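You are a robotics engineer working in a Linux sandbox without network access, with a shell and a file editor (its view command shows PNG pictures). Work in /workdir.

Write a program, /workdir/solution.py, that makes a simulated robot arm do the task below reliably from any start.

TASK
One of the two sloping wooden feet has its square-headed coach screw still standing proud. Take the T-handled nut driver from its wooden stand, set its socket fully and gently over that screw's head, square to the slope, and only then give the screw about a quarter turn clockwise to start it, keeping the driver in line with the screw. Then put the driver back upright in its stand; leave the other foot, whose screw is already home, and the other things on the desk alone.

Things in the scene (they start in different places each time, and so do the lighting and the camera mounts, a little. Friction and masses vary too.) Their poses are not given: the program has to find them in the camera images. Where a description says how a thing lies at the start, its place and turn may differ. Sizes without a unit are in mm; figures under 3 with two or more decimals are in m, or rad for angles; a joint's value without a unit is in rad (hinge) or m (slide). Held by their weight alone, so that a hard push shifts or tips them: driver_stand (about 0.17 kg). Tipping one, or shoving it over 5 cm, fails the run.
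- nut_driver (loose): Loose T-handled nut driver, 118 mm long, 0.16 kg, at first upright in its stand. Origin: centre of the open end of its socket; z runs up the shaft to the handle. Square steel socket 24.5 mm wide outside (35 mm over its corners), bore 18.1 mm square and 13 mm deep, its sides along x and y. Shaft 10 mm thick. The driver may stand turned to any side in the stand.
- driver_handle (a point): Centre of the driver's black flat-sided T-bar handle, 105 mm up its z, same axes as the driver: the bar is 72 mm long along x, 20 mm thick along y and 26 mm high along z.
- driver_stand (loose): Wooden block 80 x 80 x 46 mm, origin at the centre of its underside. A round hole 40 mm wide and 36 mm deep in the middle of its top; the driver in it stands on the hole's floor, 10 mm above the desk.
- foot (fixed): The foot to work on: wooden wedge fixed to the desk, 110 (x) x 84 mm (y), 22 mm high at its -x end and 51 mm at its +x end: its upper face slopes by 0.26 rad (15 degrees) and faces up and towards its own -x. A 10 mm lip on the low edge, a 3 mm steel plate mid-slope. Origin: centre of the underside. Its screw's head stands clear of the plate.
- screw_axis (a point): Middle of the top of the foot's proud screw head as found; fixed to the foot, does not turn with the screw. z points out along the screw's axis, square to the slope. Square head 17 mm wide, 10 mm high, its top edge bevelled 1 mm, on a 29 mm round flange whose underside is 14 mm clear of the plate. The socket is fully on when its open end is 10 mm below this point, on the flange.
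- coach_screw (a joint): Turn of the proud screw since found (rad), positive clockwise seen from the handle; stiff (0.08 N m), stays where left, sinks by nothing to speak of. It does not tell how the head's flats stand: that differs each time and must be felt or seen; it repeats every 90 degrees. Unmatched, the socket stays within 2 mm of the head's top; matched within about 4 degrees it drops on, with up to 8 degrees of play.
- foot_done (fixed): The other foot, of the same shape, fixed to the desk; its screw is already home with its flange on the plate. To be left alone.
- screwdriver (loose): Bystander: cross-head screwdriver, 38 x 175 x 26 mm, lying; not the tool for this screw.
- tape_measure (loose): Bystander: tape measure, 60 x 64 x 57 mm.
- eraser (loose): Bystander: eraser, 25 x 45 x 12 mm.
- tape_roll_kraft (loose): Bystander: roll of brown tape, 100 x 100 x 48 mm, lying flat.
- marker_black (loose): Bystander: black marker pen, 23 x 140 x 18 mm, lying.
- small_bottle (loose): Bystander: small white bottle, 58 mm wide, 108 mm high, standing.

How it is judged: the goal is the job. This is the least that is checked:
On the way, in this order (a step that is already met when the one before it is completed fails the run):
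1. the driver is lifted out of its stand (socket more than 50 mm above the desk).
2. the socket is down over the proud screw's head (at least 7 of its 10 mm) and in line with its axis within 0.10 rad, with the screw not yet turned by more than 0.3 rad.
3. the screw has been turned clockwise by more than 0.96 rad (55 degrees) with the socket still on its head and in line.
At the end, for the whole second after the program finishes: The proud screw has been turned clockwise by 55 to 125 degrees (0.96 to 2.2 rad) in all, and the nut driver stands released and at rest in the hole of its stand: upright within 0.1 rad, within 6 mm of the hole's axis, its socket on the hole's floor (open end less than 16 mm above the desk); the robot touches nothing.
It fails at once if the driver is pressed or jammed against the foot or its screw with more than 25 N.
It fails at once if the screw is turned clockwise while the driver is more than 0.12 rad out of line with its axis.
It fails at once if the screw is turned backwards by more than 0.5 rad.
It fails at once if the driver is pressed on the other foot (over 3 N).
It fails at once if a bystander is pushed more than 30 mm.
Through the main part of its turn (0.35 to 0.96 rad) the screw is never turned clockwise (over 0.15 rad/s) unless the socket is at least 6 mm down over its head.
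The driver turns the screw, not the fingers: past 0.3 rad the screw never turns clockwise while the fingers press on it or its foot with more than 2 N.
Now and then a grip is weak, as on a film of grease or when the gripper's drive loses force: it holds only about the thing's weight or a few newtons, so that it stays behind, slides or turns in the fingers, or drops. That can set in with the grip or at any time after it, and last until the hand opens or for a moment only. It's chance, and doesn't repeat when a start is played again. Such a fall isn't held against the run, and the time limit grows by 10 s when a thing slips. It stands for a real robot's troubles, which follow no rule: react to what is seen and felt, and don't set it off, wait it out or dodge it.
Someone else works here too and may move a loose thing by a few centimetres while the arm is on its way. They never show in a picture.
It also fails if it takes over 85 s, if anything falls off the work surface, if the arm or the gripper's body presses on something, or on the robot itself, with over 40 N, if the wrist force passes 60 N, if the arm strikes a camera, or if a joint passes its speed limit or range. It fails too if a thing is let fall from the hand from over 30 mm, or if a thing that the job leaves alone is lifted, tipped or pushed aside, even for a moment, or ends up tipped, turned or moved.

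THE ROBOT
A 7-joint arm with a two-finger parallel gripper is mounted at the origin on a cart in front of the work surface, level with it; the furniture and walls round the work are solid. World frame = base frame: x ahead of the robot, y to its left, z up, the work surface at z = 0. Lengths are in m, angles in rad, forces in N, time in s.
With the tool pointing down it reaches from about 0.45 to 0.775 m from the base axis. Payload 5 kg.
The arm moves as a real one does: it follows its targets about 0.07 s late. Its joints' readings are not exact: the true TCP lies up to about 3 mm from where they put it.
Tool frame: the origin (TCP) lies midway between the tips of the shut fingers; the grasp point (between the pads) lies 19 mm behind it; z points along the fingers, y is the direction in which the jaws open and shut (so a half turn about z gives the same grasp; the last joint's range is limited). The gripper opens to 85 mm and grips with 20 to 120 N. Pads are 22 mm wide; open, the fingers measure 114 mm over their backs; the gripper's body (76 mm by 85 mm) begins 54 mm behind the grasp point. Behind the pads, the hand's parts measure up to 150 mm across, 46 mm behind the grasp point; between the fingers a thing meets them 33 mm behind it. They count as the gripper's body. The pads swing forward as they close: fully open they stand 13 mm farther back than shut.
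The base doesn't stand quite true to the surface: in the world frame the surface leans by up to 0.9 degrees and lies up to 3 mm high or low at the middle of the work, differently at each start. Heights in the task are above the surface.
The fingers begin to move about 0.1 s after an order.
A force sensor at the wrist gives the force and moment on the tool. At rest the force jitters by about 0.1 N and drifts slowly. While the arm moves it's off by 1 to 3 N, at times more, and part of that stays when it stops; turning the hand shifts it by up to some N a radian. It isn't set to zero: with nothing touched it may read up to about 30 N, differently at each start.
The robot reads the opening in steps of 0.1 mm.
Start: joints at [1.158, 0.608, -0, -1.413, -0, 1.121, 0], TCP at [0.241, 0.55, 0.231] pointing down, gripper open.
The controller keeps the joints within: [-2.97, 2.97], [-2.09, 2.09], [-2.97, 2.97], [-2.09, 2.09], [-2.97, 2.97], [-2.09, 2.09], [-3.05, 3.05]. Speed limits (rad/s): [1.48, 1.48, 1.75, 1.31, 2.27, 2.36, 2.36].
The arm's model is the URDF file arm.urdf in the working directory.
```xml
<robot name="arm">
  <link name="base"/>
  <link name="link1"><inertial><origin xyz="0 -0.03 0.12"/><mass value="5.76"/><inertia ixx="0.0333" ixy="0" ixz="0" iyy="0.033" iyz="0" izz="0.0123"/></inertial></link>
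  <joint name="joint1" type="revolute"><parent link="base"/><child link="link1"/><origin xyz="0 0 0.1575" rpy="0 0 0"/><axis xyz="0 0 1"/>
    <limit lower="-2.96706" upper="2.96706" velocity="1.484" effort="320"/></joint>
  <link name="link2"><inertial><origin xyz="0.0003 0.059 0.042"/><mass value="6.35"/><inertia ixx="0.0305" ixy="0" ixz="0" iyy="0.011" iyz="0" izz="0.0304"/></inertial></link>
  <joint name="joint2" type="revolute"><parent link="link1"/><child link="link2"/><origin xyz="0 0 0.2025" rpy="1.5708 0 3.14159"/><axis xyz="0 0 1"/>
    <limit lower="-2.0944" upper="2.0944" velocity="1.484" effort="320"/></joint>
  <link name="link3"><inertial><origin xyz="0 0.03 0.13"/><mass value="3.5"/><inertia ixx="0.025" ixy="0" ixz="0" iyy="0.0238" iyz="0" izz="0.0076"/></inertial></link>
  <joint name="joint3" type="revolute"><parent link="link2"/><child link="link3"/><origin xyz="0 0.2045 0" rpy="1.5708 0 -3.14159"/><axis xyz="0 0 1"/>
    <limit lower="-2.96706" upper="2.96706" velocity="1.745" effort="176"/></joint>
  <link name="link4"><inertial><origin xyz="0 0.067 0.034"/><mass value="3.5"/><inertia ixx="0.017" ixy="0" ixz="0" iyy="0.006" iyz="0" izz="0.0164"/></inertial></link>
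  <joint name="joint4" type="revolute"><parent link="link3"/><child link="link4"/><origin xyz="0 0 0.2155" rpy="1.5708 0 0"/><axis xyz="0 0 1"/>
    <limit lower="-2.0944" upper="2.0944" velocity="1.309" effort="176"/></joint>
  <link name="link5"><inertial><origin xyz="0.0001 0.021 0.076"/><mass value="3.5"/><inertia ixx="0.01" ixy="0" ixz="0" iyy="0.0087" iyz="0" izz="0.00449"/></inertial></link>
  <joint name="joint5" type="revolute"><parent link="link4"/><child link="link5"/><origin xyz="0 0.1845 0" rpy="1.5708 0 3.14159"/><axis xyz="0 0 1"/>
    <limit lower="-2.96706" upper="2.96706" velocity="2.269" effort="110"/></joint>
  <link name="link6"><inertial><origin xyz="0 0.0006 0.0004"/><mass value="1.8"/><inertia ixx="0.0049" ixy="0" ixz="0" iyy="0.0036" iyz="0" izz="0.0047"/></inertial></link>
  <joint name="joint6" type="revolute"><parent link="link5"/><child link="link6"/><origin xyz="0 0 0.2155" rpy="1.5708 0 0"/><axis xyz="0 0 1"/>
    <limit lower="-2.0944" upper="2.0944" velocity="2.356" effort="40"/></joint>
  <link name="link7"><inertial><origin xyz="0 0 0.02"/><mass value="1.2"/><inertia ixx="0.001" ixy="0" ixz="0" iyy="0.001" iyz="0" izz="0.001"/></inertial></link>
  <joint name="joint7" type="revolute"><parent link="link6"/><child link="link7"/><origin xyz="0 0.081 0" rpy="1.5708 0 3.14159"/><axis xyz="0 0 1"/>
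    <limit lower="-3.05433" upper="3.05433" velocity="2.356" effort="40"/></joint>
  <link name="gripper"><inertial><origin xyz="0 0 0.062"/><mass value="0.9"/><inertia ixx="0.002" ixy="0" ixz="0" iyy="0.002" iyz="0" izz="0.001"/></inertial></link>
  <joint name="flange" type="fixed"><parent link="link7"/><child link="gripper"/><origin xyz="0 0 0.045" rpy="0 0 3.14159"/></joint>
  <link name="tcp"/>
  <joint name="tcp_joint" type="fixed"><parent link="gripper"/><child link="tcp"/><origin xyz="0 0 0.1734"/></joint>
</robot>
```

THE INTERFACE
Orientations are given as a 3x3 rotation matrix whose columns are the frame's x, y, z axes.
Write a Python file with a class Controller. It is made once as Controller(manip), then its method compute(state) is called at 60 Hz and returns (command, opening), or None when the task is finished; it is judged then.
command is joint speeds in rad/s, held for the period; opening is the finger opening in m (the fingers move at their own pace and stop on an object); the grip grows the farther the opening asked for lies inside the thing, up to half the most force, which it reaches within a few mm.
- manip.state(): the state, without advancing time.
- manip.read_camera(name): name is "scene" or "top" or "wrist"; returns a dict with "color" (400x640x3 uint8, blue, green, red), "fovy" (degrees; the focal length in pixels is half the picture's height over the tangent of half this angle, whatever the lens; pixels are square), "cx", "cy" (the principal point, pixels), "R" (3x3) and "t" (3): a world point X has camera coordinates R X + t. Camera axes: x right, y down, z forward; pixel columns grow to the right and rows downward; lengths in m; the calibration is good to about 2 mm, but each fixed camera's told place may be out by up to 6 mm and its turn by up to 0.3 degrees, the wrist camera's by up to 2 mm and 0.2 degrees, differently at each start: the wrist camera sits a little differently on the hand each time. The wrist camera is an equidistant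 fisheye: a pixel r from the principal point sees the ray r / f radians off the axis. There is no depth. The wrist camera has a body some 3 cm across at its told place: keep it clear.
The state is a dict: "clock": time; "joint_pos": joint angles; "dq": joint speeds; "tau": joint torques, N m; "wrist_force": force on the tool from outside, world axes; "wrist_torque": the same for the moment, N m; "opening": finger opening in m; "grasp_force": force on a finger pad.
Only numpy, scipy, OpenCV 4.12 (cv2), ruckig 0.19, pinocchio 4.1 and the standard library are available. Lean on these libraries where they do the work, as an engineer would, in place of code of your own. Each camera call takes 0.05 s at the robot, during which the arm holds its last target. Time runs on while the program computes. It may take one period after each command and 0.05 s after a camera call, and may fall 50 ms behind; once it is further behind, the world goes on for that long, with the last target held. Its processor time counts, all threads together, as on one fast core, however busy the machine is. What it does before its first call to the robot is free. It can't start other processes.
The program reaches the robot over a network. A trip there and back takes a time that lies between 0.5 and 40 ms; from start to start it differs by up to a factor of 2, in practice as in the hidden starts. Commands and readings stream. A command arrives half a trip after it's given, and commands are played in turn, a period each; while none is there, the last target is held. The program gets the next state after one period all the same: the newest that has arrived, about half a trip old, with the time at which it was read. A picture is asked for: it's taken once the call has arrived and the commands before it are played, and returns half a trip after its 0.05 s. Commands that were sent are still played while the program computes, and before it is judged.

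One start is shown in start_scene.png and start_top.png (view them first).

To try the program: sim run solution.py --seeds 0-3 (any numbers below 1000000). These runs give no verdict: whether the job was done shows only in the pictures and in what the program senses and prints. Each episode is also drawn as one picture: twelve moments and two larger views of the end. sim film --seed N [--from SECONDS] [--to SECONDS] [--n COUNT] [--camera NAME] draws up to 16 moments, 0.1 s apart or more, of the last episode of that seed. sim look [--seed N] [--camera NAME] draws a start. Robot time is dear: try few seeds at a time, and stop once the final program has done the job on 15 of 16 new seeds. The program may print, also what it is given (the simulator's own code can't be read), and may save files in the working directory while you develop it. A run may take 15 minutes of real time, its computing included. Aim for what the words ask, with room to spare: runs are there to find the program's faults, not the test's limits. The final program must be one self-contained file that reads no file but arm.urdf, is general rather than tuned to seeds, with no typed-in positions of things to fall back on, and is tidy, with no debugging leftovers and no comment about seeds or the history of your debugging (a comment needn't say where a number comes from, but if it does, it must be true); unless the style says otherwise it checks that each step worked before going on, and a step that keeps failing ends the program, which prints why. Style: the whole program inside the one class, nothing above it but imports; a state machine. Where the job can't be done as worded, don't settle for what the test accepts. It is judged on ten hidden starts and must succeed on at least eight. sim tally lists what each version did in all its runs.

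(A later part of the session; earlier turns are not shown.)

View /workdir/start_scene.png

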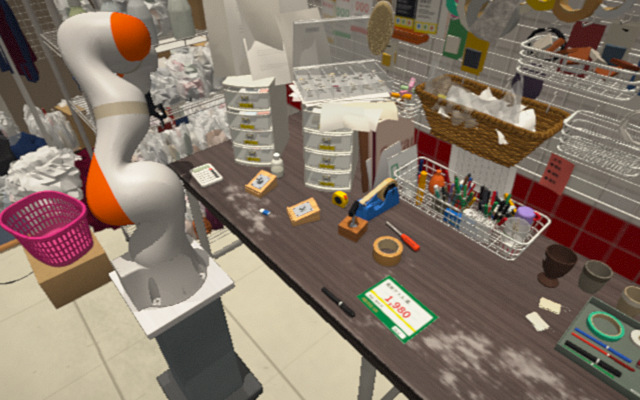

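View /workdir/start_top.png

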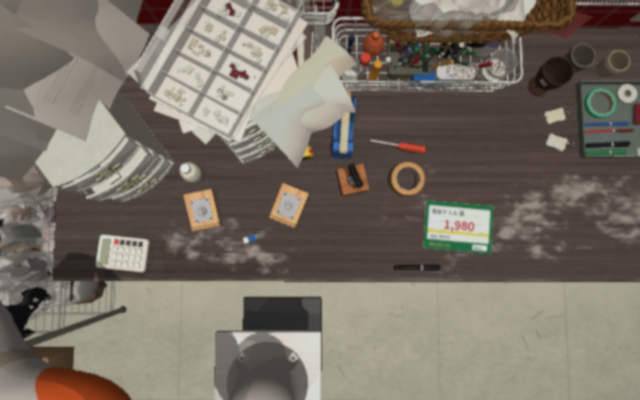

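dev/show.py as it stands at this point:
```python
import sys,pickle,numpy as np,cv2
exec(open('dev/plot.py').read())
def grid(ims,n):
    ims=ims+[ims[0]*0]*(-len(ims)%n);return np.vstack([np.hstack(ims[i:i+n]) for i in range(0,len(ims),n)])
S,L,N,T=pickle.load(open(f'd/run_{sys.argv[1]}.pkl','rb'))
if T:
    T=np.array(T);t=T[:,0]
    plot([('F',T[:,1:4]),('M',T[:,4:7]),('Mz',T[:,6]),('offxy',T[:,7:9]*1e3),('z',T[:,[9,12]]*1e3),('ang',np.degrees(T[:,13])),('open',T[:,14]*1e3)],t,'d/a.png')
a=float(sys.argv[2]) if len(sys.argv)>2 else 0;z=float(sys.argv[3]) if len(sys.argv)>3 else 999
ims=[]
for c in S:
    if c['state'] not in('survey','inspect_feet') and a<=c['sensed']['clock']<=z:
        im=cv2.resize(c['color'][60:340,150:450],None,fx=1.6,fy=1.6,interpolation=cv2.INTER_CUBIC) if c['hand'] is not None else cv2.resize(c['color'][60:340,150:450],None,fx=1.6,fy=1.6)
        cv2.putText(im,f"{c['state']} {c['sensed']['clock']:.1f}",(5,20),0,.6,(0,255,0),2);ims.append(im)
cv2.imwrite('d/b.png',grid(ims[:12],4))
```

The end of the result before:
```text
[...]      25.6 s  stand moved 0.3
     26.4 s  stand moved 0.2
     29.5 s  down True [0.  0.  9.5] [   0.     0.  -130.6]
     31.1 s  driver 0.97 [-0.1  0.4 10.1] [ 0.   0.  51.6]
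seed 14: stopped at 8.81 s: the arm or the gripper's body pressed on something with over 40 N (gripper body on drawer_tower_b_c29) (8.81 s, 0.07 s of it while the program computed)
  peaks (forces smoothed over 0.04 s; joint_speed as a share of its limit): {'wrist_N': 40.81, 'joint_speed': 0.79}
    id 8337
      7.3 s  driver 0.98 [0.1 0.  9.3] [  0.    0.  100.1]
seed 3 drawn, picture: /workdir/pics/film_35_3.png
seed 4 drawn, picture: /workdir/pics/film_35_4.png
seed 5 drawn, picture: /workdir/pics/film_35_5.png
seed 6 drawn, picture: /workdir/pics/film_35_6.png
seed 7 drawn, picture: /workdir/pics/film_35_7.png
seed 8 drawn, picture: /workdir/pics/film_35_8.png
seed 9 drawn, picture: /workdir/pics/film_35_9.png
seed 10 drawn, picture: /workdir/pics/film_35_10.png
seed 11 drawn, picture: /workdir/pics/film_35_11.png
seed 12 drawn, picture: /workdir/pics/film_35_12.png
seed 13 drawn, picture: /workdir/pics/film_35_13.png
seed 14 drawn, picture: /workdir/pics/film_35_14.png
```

```bash
cd /workdir; sed -n '/^seed 14: /,$p' d/o.txt | head -24;  sed -n '/^seed 3: /,/^seed 4/p' d/o.txt; python dev/show.py 6089; sim tally
```

View /workdir/pics/film_35_14.png

View /workdir/d/b.png

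View /workdir/d/a.png

```text
seed 14: stopped at 8.81 s: the arm or the gripper's body pressed on something with over 40 N (gripper body on drawer_tower_b_c29) (8.81 s, 0.07 s of it while the program computed)
  peaks (forces smoothed over 0.04 s; joint_speed as a share of its limit): {'wrist_N': 40.81, 'joint_speed': 0.79}
  printed:
    id 8337
      0.0 s  survey [(array([ 0.508, -0.29 ,  0.04 ]), 0.74), (array([ 0.496, -0.03 ,  0.04 ]), 0.74), (array([0.58 , 0.238, 0.04 ]), 0.58)]
      0.0 s  -> inspect_feet
      1.9 s  foot 1.00 -0.04 0.72 36.5 [ 0.4992 -0.0362  0.0389] [0. 0. 0. 0. 0. 0.]
      3.0 s  foot 1.00 0.78 0.02 84.5 [ 0.5092 -0.2987  0.0412] [0. 0. 0. 0. 0. 0.]
      4.4 s  foot 0.99 0.59 -0.18 86.5 [ 0.5085 -0.2984  0.0411] [ 0.0006 -0.0001 -0.0001 -0.0001  0.0003  0.0001]
      5.7 s  foot 1.00 0.48 -0.15 86.5 [ 0.5086 -0.2981  0.0422] [ 0.0007 -0.0004  0.0009 -0.0002  0.0006  0.0002]
      5.7 s  -> find_driver
      7.3 s  stand 0.59 0.93 [597.7 251.8   1.3] [-0.3 -0.5 55.7]
      7.3 s  driver 0.98 [0.1 0.  9.3] [  0.    0.  100.1]
      7.3 s  -> grasp
seed 3 drawn, picture: /workdir/pics/film_35_3.png
seed 4 drawn, picture: /workdir/pics/film_35_4.png
seed 5 drawn, picture: /workdir/pics/film_35_5.png
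seed 6 drawn, picture: /workdir/pics/film_35_6.png
seed 7 drawn, picture: /workdir/pics/film_35_7.png
seed 8 drawn, picture: /workdir/pics/film_35_8.png
seed 9 drawn, picture: /workdir/pics/film_35_9.png
seed 10 drawn, picture: /workdir/pics/film_35_10.png
seed 11 drawn, picture: /workdir/pics/film_35_11.png
seed 12 drawn, picture: /workdir/pics/film_35_12.png
seed 3: ran (31.67 s, 0.07 s of it while the program computed)
  peaks (forces smoothed over 0.04 s; joint_speed as a share of its limit): {'wrist_N': 7.36, 'joint_speed': 0.78}
  printed:
    id 6089
      0.0 s  survey [(array([ 0.512, -0.07 ,  0.04 ]), 0.77), (array([ 0.476, -0.31 ,  0.04 ]), 0.77), (array([0.548, 0.182, 0.04 ]), 0.59)]
      0.0 s  -> inspect_feet
      2.0 s  foot 1.00 0.07 0.22 46.0 [ 0.515  -0.0629  0.0373] [0. 0. 0. 0. 0. 0.]
      3.3 s  foot 1.00 0.01 0.30 46.5 [ 0.5142 -0.0634  0.0378] [ 0.0003 -0.0005 -0.0003  0.001   0.0004  0.    ]
      4.6 s  foot 0.99 0.03 0.24 47.0 [ 0.5143 -0.0633  0.0382] [ 0.0004 -0.0006  0.0001  0.0007  0.0003 -0.    ]
      5.7 s  foot 1.00 0.29 -0.08 61.0 [ 0.4756 -0.3054  0.0374] [ 0.0004 -0.0006  0.0001  0.0007  0.0003 -0.    ]
      7.0 s  foot 1.00 0.27 -0.06 58.5 [ 0.4756 -0.3054  0.037 ] [ 0.0005 -0.0005 -0.0001  0.0008 -0.0003 -0.0001]
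      8.3 s  foot 1.00 0.27 -0.06 58.5 [ 0.4754 -0.3052  0.0371] [ 0.0004 -0.0009  0.0002  0.0004 -0.0001 -0.0001]
      8.3 s  -> find_driver
      9.8 s  stand 0.58 0.91 [553.7 187.4   1.6] [ 0.2 -1.1  8.4]
      9.8 s  driver 0.96 [ 0.2 -0.3  9.7] [  0.    0.  165.3]
      9.8 s  -> grasp
     11.4 s  grasp look 0.96 0.99 [ 0.1 -0.4 -0.1] [ 0.   0.  -0.2] [-0.2  0.2 -0.2] [-0.   0.  -0.1]
     12.3 s  grasp look 0.85 0.98 [-0.1  1.1 -0.3] [ 0.   0.  -1.8] [-0.  -0.1 -0.1] [ 0.   0.  -0.1]
     13.1 s  -> lift
     14.1 s  grip 0.85 [ 0.5 -0.1 -0.4] [-0.2 -0.3 -1.3] 0.0191 58.8
     14.1 s  -> line_up
     17.6 s  grip 0.44 [-1.7  0.  -1.6] [-0.2  0.5 -1.5] 0.0191 58.7
     19.9 s  grip 0.49 [-0.6 -0.2 -0. ] [-0.3  0.2 -1.3] 0.0191 58.7
     19.9 s  hover foot 0.98 [-0.  -0.3  0. ] [ 0. -0.  0.] bite [ -90. -184.]
     19.9 s  -> seat
     22.1 s  seat [ 1.46997070e-01  6.24281689e-02 -7.66714840e-01 -1.57078925e+03]
     22.8 s  the socket did not go on
     22.8 s  -> carry_back
     24.8 s  grip 0.88 [ 0.9 -0.2 -0.2] [-0.2 -0.3 -1.2] 0.0191 58.6
     24.8 s  stand 0.76 1.00 [553.5 187.6   1.1] [ 0.2 -1.1  8.3]
     24.8 s  stand moved 0.1
     24.8 s  -> set_down
     25.6 s  stand 0.71 1.00 [553.6 187.6   1.3] [ 0.2 -1.1  8.3]
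     25.6 s  stand moved 0.2
     28.7 s  down True [ 0.  -0.   9.4] [ -0.    0.  136.4]
     30.3 s  -> check_stand
     30.3 s  stand 0.68 0.93 [553.4 187.6   1.3] [ 0.2 -1.1  8.3]
     30.3 s  driver 0.99 [0.9 0.8 9.7] [  0.   0. 138.]
     30.3 s  -> done
seed 4: ran (31.58 s, 0.13 s of it while the program computed)
version 1, dev/cap0.py: 12 runs, on seeds 0-11; peak wrist force 0 N, highest fall 0 mm, largest shift of a thing to be left alone 0 mm
version 2, dev/cap1.py: 4 runs, on seeds 0-3; peak wrist force 4 N, highest fall 0 mm, largest shift of a thing to be left alone 0 mm
version 3, dev/cap2.py: 5 runs, on seeds 2-3,5-6,8; peak wrist force 4 N, highest fall 0 mm, largest shift of a thing to be left alone 0 mm
version 4, dev/rec.py: 14 runs, on seeds 1-14; peak wrist force 41 N, highest fall 0 mm, largest shift of a thing to be left alone 0 mm
The program as it stands hasn't run.
```

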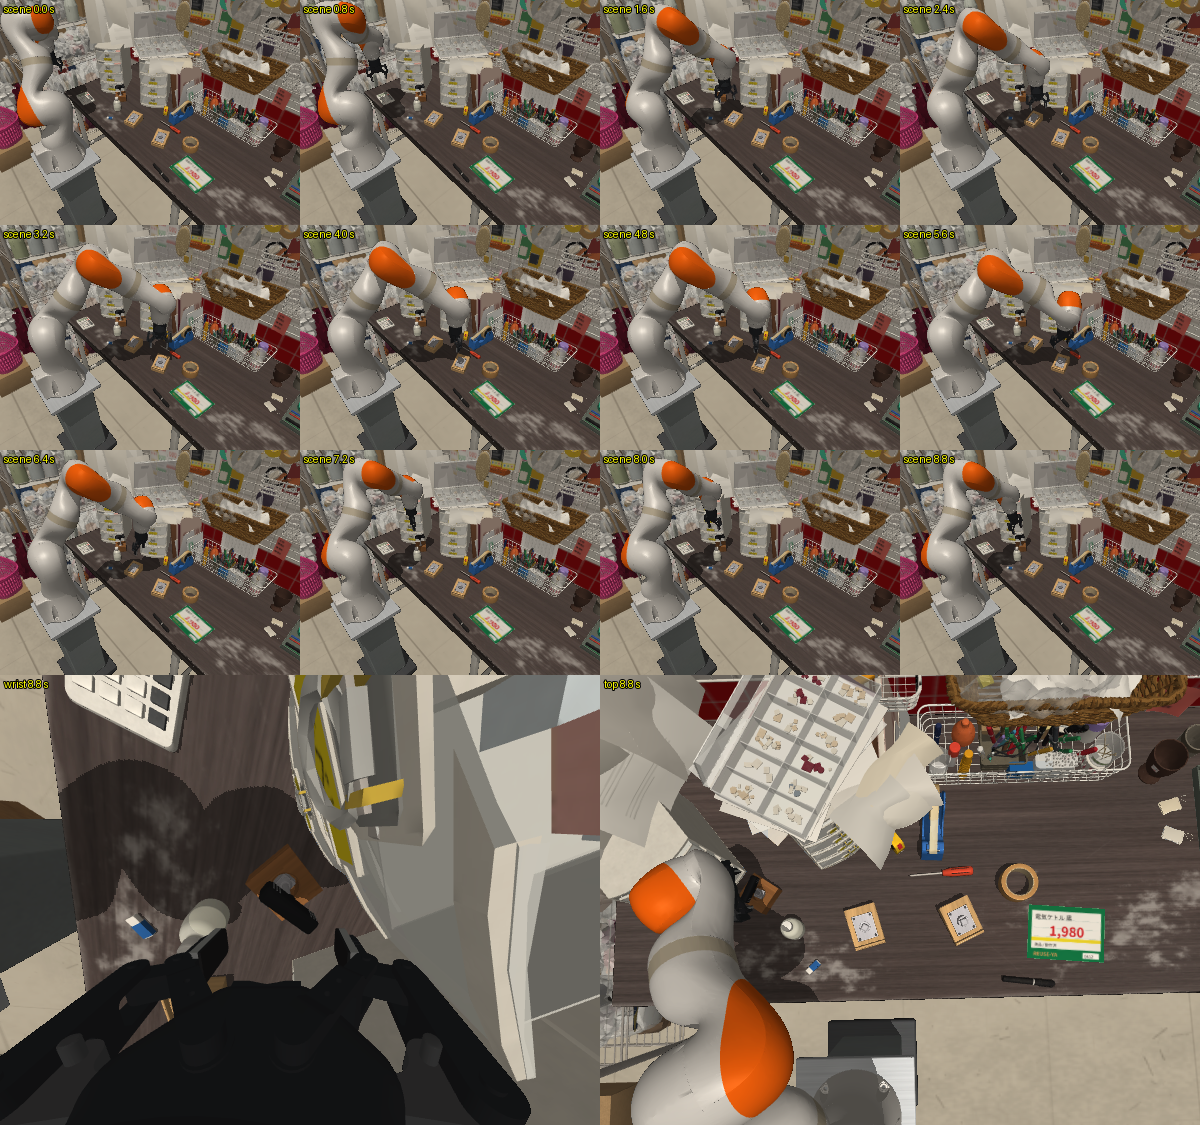

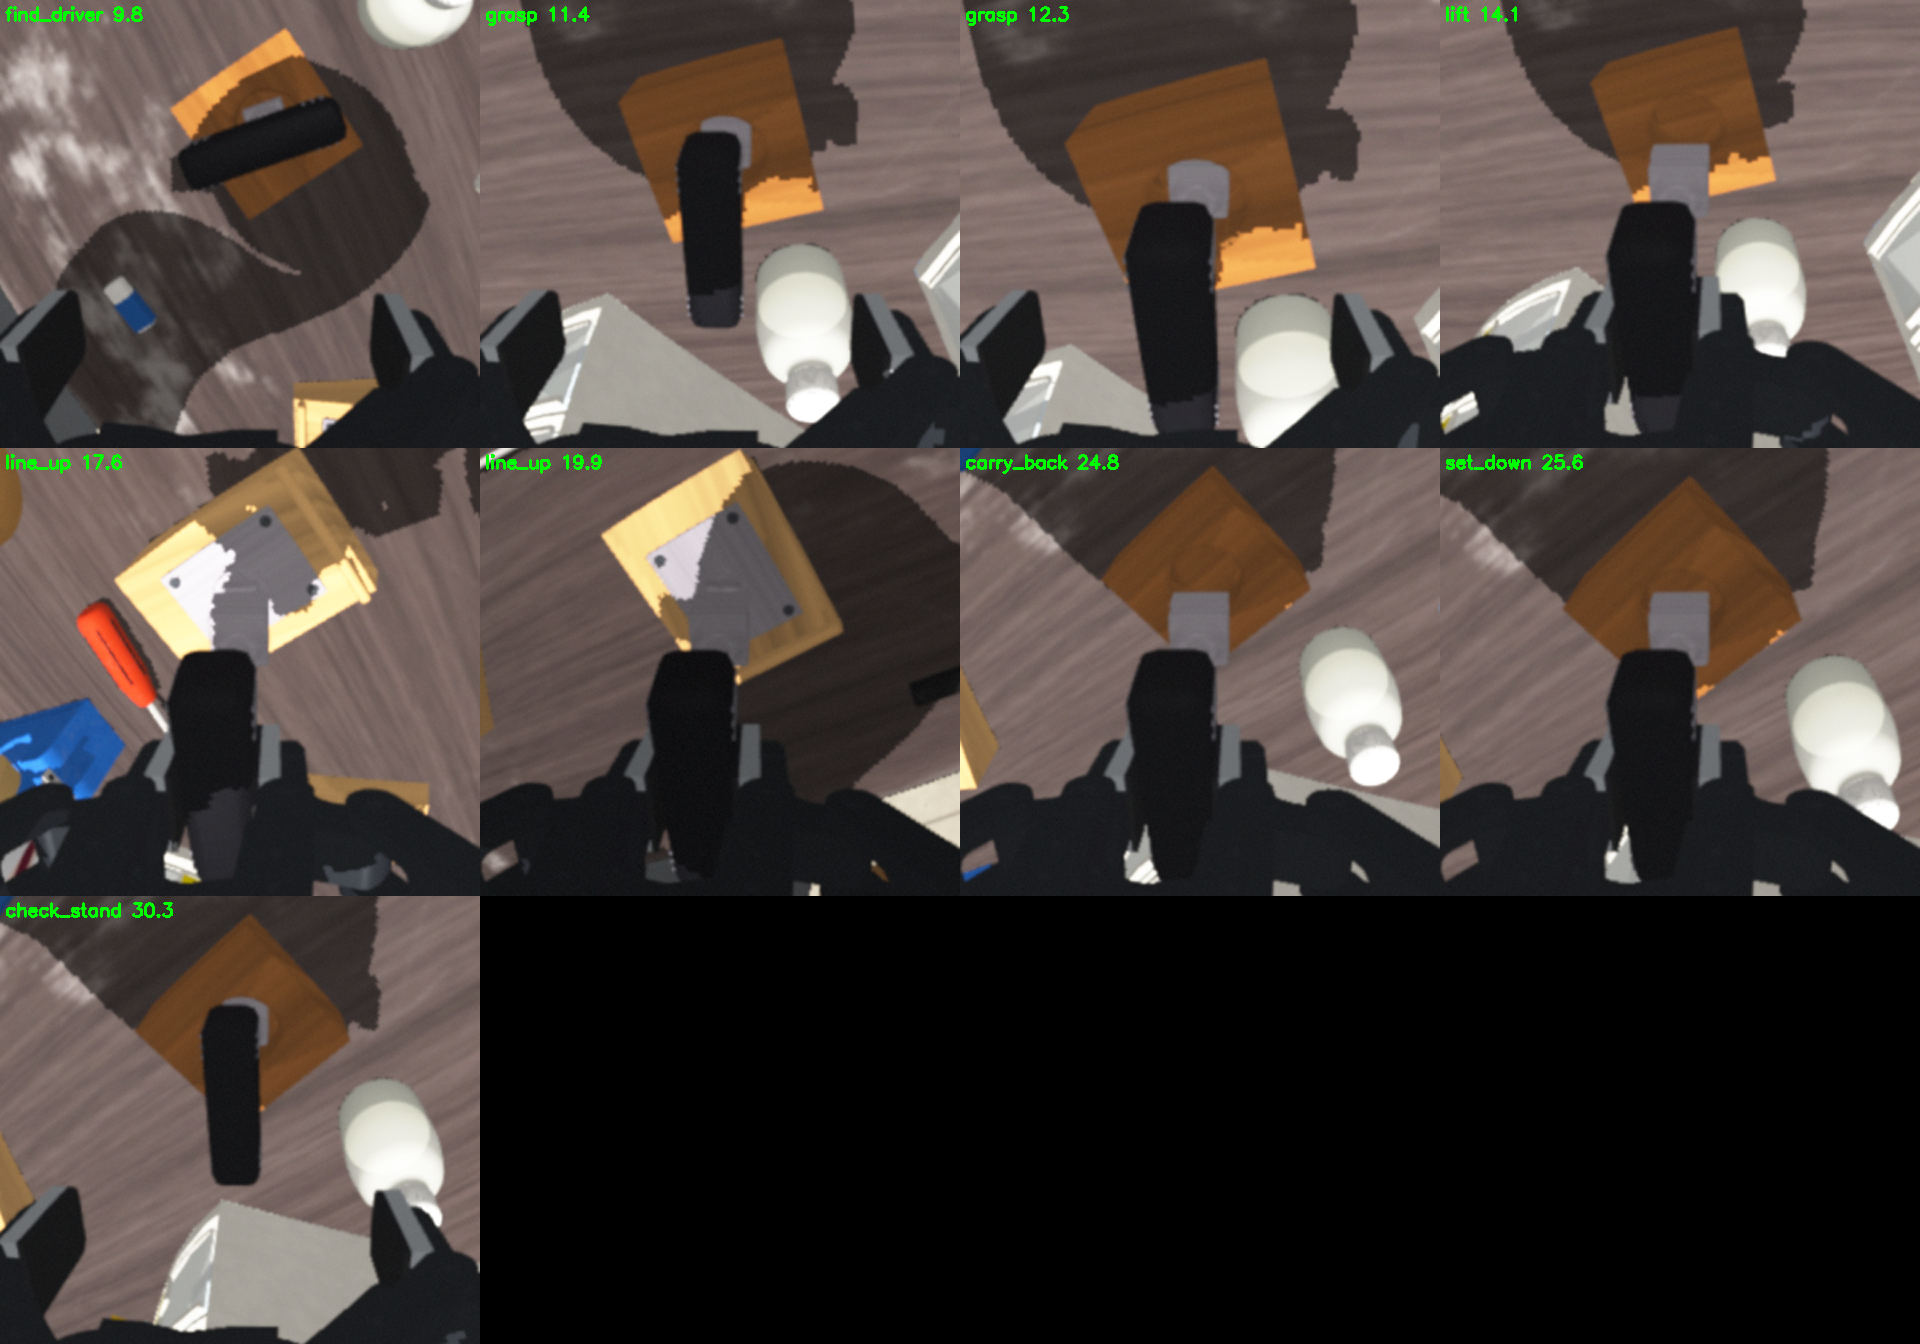

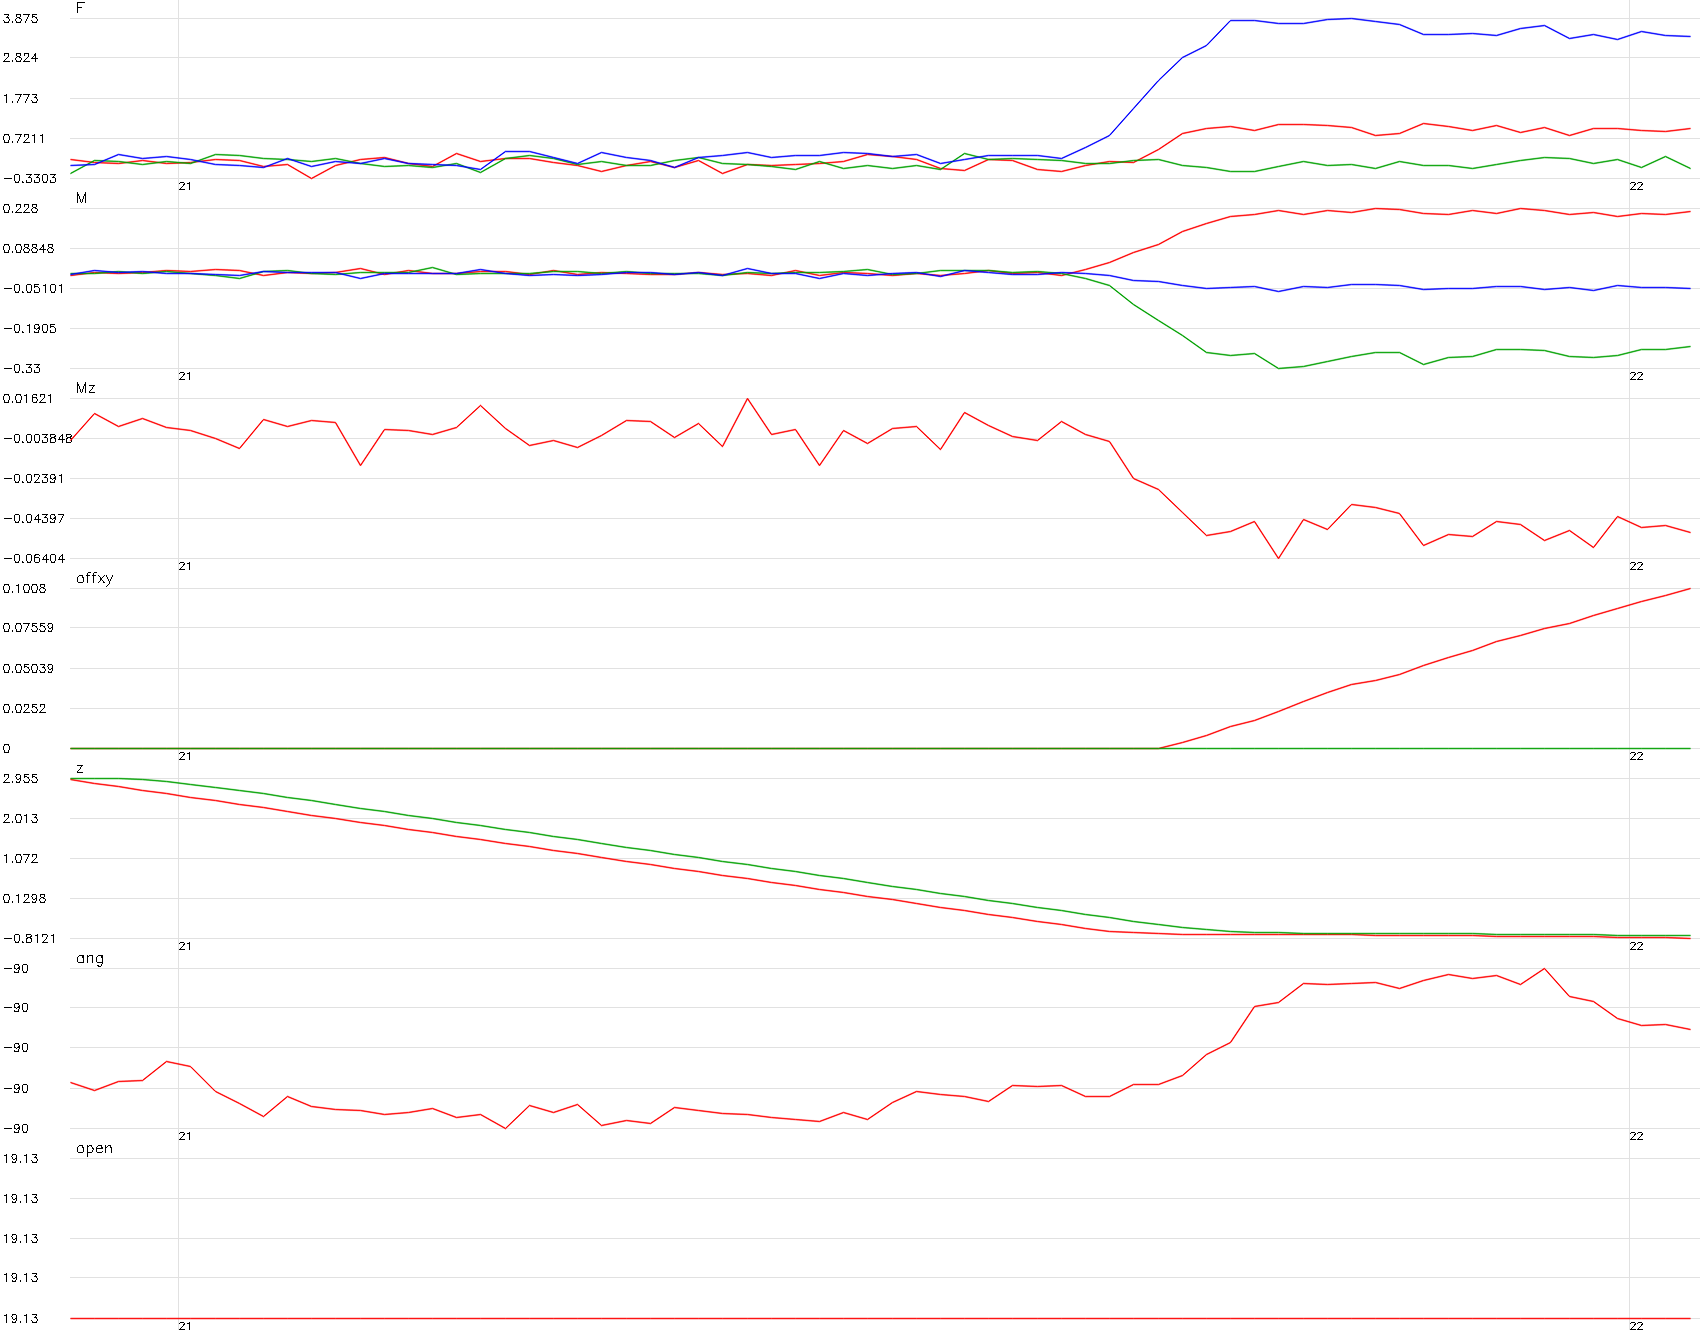

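```bash
cd /workdir; cat > dev/off.py <<'E'
import pickle,glob,numpy as np,cv2,pinocchio as pin,sys
from types import SimpleNamespace
np.set_printoptions(suppress=True,linewidth=200,precision=3)
_ns={};exec(compile(open('solution.py').read(),'solution.py','exec'),_ns);C=_ns['Controller']
def grid(ims,n):
    ims=ims+[ims[0]*0]*(-len(ims)%n);return np.vstack([np.hstack(ims[i:i+n]) for i in range(0,len(ims),n)])
def restore(c):
    k=C(None);k.sensed=c['sensed'];k.mount=c['mount'];k.target=c['sensed']['joint_pos']
    for a in('foot','head','stand','driver','grip'): setattr(k,a,None if c[a] is None else pin.SE3(c[a]))
    v=k.make_view(c,None if c['hand'] is None else pin.SE3(c['hand']));v.color=c['color'];return k,v
def over(k,v,items,box=(230,110,370,260),z=4,mask=None):
    im=v.color.copy()
    if mask is not None: im[...,0]=np.where(mask>0,160,im[...,0])
    im=cv2.resize(im[box[1]:box[3],box[0]:box[2]],None,fx=z,fy=z,interpolation=cv2.INTER_CUBIC)
    for pose,parts in items:
        for p in parts:
            for a in k.outline(v,pose,p)[1]: cv2.circle(im,tuple(((a-box[:2]+.5)*z-.5).round().astype(int)),1,(0,255,0),-1)
    return im
E
cat > dev/t5.py <<'E'
exec(open('dev/off.py').read());ims=[]
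for f in sorted(glob.glob('d/run_*')):
    S,L,N,T=pickle.load(open(f,'rb'));T=np.array(T)
    c=[c for c in S if c['state']=='lift'][0];k,v=restore(c)
    ims.append(over(k,v,[(v.hand*k.grip,k.driver_shape[:2])],(255,130,345,250),5))
    t0=[t for t,n in N if n=='-> turn']
    if not t0: continue
    m=(T[:,0]>t0[0]+.6)&(T[:,0]<t0[0]+2.8);X=T[m];a=X[:,13]
    out=[]
    for d in (.035,.04,.045,.05):
        out.append(X[:,6]+d*(np.cos(a)*X[:,2]-np.sin(a)*X[:,1]))
    loc=lambda x,y:np.r_[np.mean(np.cos(a)*x+np.sin(a)*y),np.mean(-np.sin(a)*x+np.cos(a)*y)]
    print(f,np.mean(out,1),np.std(out,1),'F',loc(X[:,1],X[:,2]),'off',loc(X[:,7],X[:,8])*1e3,'head',round(np.degrees(k.heading(k.driver))),k.stand.translation)
cv2.imwrite('d/a.png',grid(ims[:8],4))
E
python dev/t5.py
```

View /workdir/d/a.png

```text
d/run_10103.pkl [0.099 0.098 0.097 0.096] [0.014 0.015 0.017 0.018] F [ 0.09 -0.23] off [-0.084 -0.05 ] head -167 [ 0.578 -0.228 -0.001]
d/run_15070.pkl [0.1   0.097 0.094 0.091] [0.013 0.014 0.015 0.017] F [ 0.973 -0.605] off [0.58  0.079] head -168 [ 0.514 -0.071  0.005]
d/run_1984.pkl [0.078 0.083 0.087 0.092] [0.013 0.014 0.016 0.017] F [0.146 0.898] off [-0.133  0.296] head 166 [0.525 0.19  0.002]
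d/run_223.pkl [0.092 0.093 0.094 0.095] [0.016 0.018 0.02  0.021] F [0.484 0.192] off [0.037 0.07 ] head 145 [ 0.524 -0.248  0.001]
d/run_3047.pkl [0.077 0.08  0.083 0.087] [0.016 0.018 0.02  0.022] F [0.129 0.638] off [-0.003  0.137] head 163 [ 0.411 -0.351 -0.002]
d/run_3113.pkl [0.075 0.078 0.081 0.083] [0.016 0.018 0.019 0.021] F [0.98  0.553] off [-0.069  0.435] head 35 [0.434 0.267 0.005]
d/run_3607.pkl [0.084 0.085 0.086 0.087] [0.016 0.018 0.019 0.021] F [0.98  0.165] off [0.228 0.209] head -142 [0.519 0.246 0.008]
d/run_4273.pkl [0.064 0.07  0.077 0.083] [0.013 0.015 0.017 0.02 ] F [-0.413  1.225] off [-0.649 -0.316] head 146 [0.445 0.193 0.006]
d/run_496.pkl [0.065 0.068 0.071 0.074] [0.017 0.018 0.02  0.021] F [-0.023  0.663] off [-0.083  0.048] head -171 [ 0.534 -0.07   0.002]
d/run_5120.pkl [0.102 0.099 0.096 0.093] [0.014 0.015 0.017 0.019] F [ 0.29  -0.617] off [ 0.245 -0.212] head -147 [0.511 0.298 0.   ]
d/run_6768.pkl [0.104 0.101 0.098 0.095] [0.017 0.018 0.02  0.021] F [ 0.337 -0.546] off [ 0.085 -0.073] head 179 [0.449 0.231 0.   ]
d/run_6853.pkl [0.104 0.107 0.109 0.111] [0.014 0.016 0.018 0.02 ] F [-0.266  0.438] off [-0.085 -0.045] head 180 [ 0.469 -0.227  0.004]
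```

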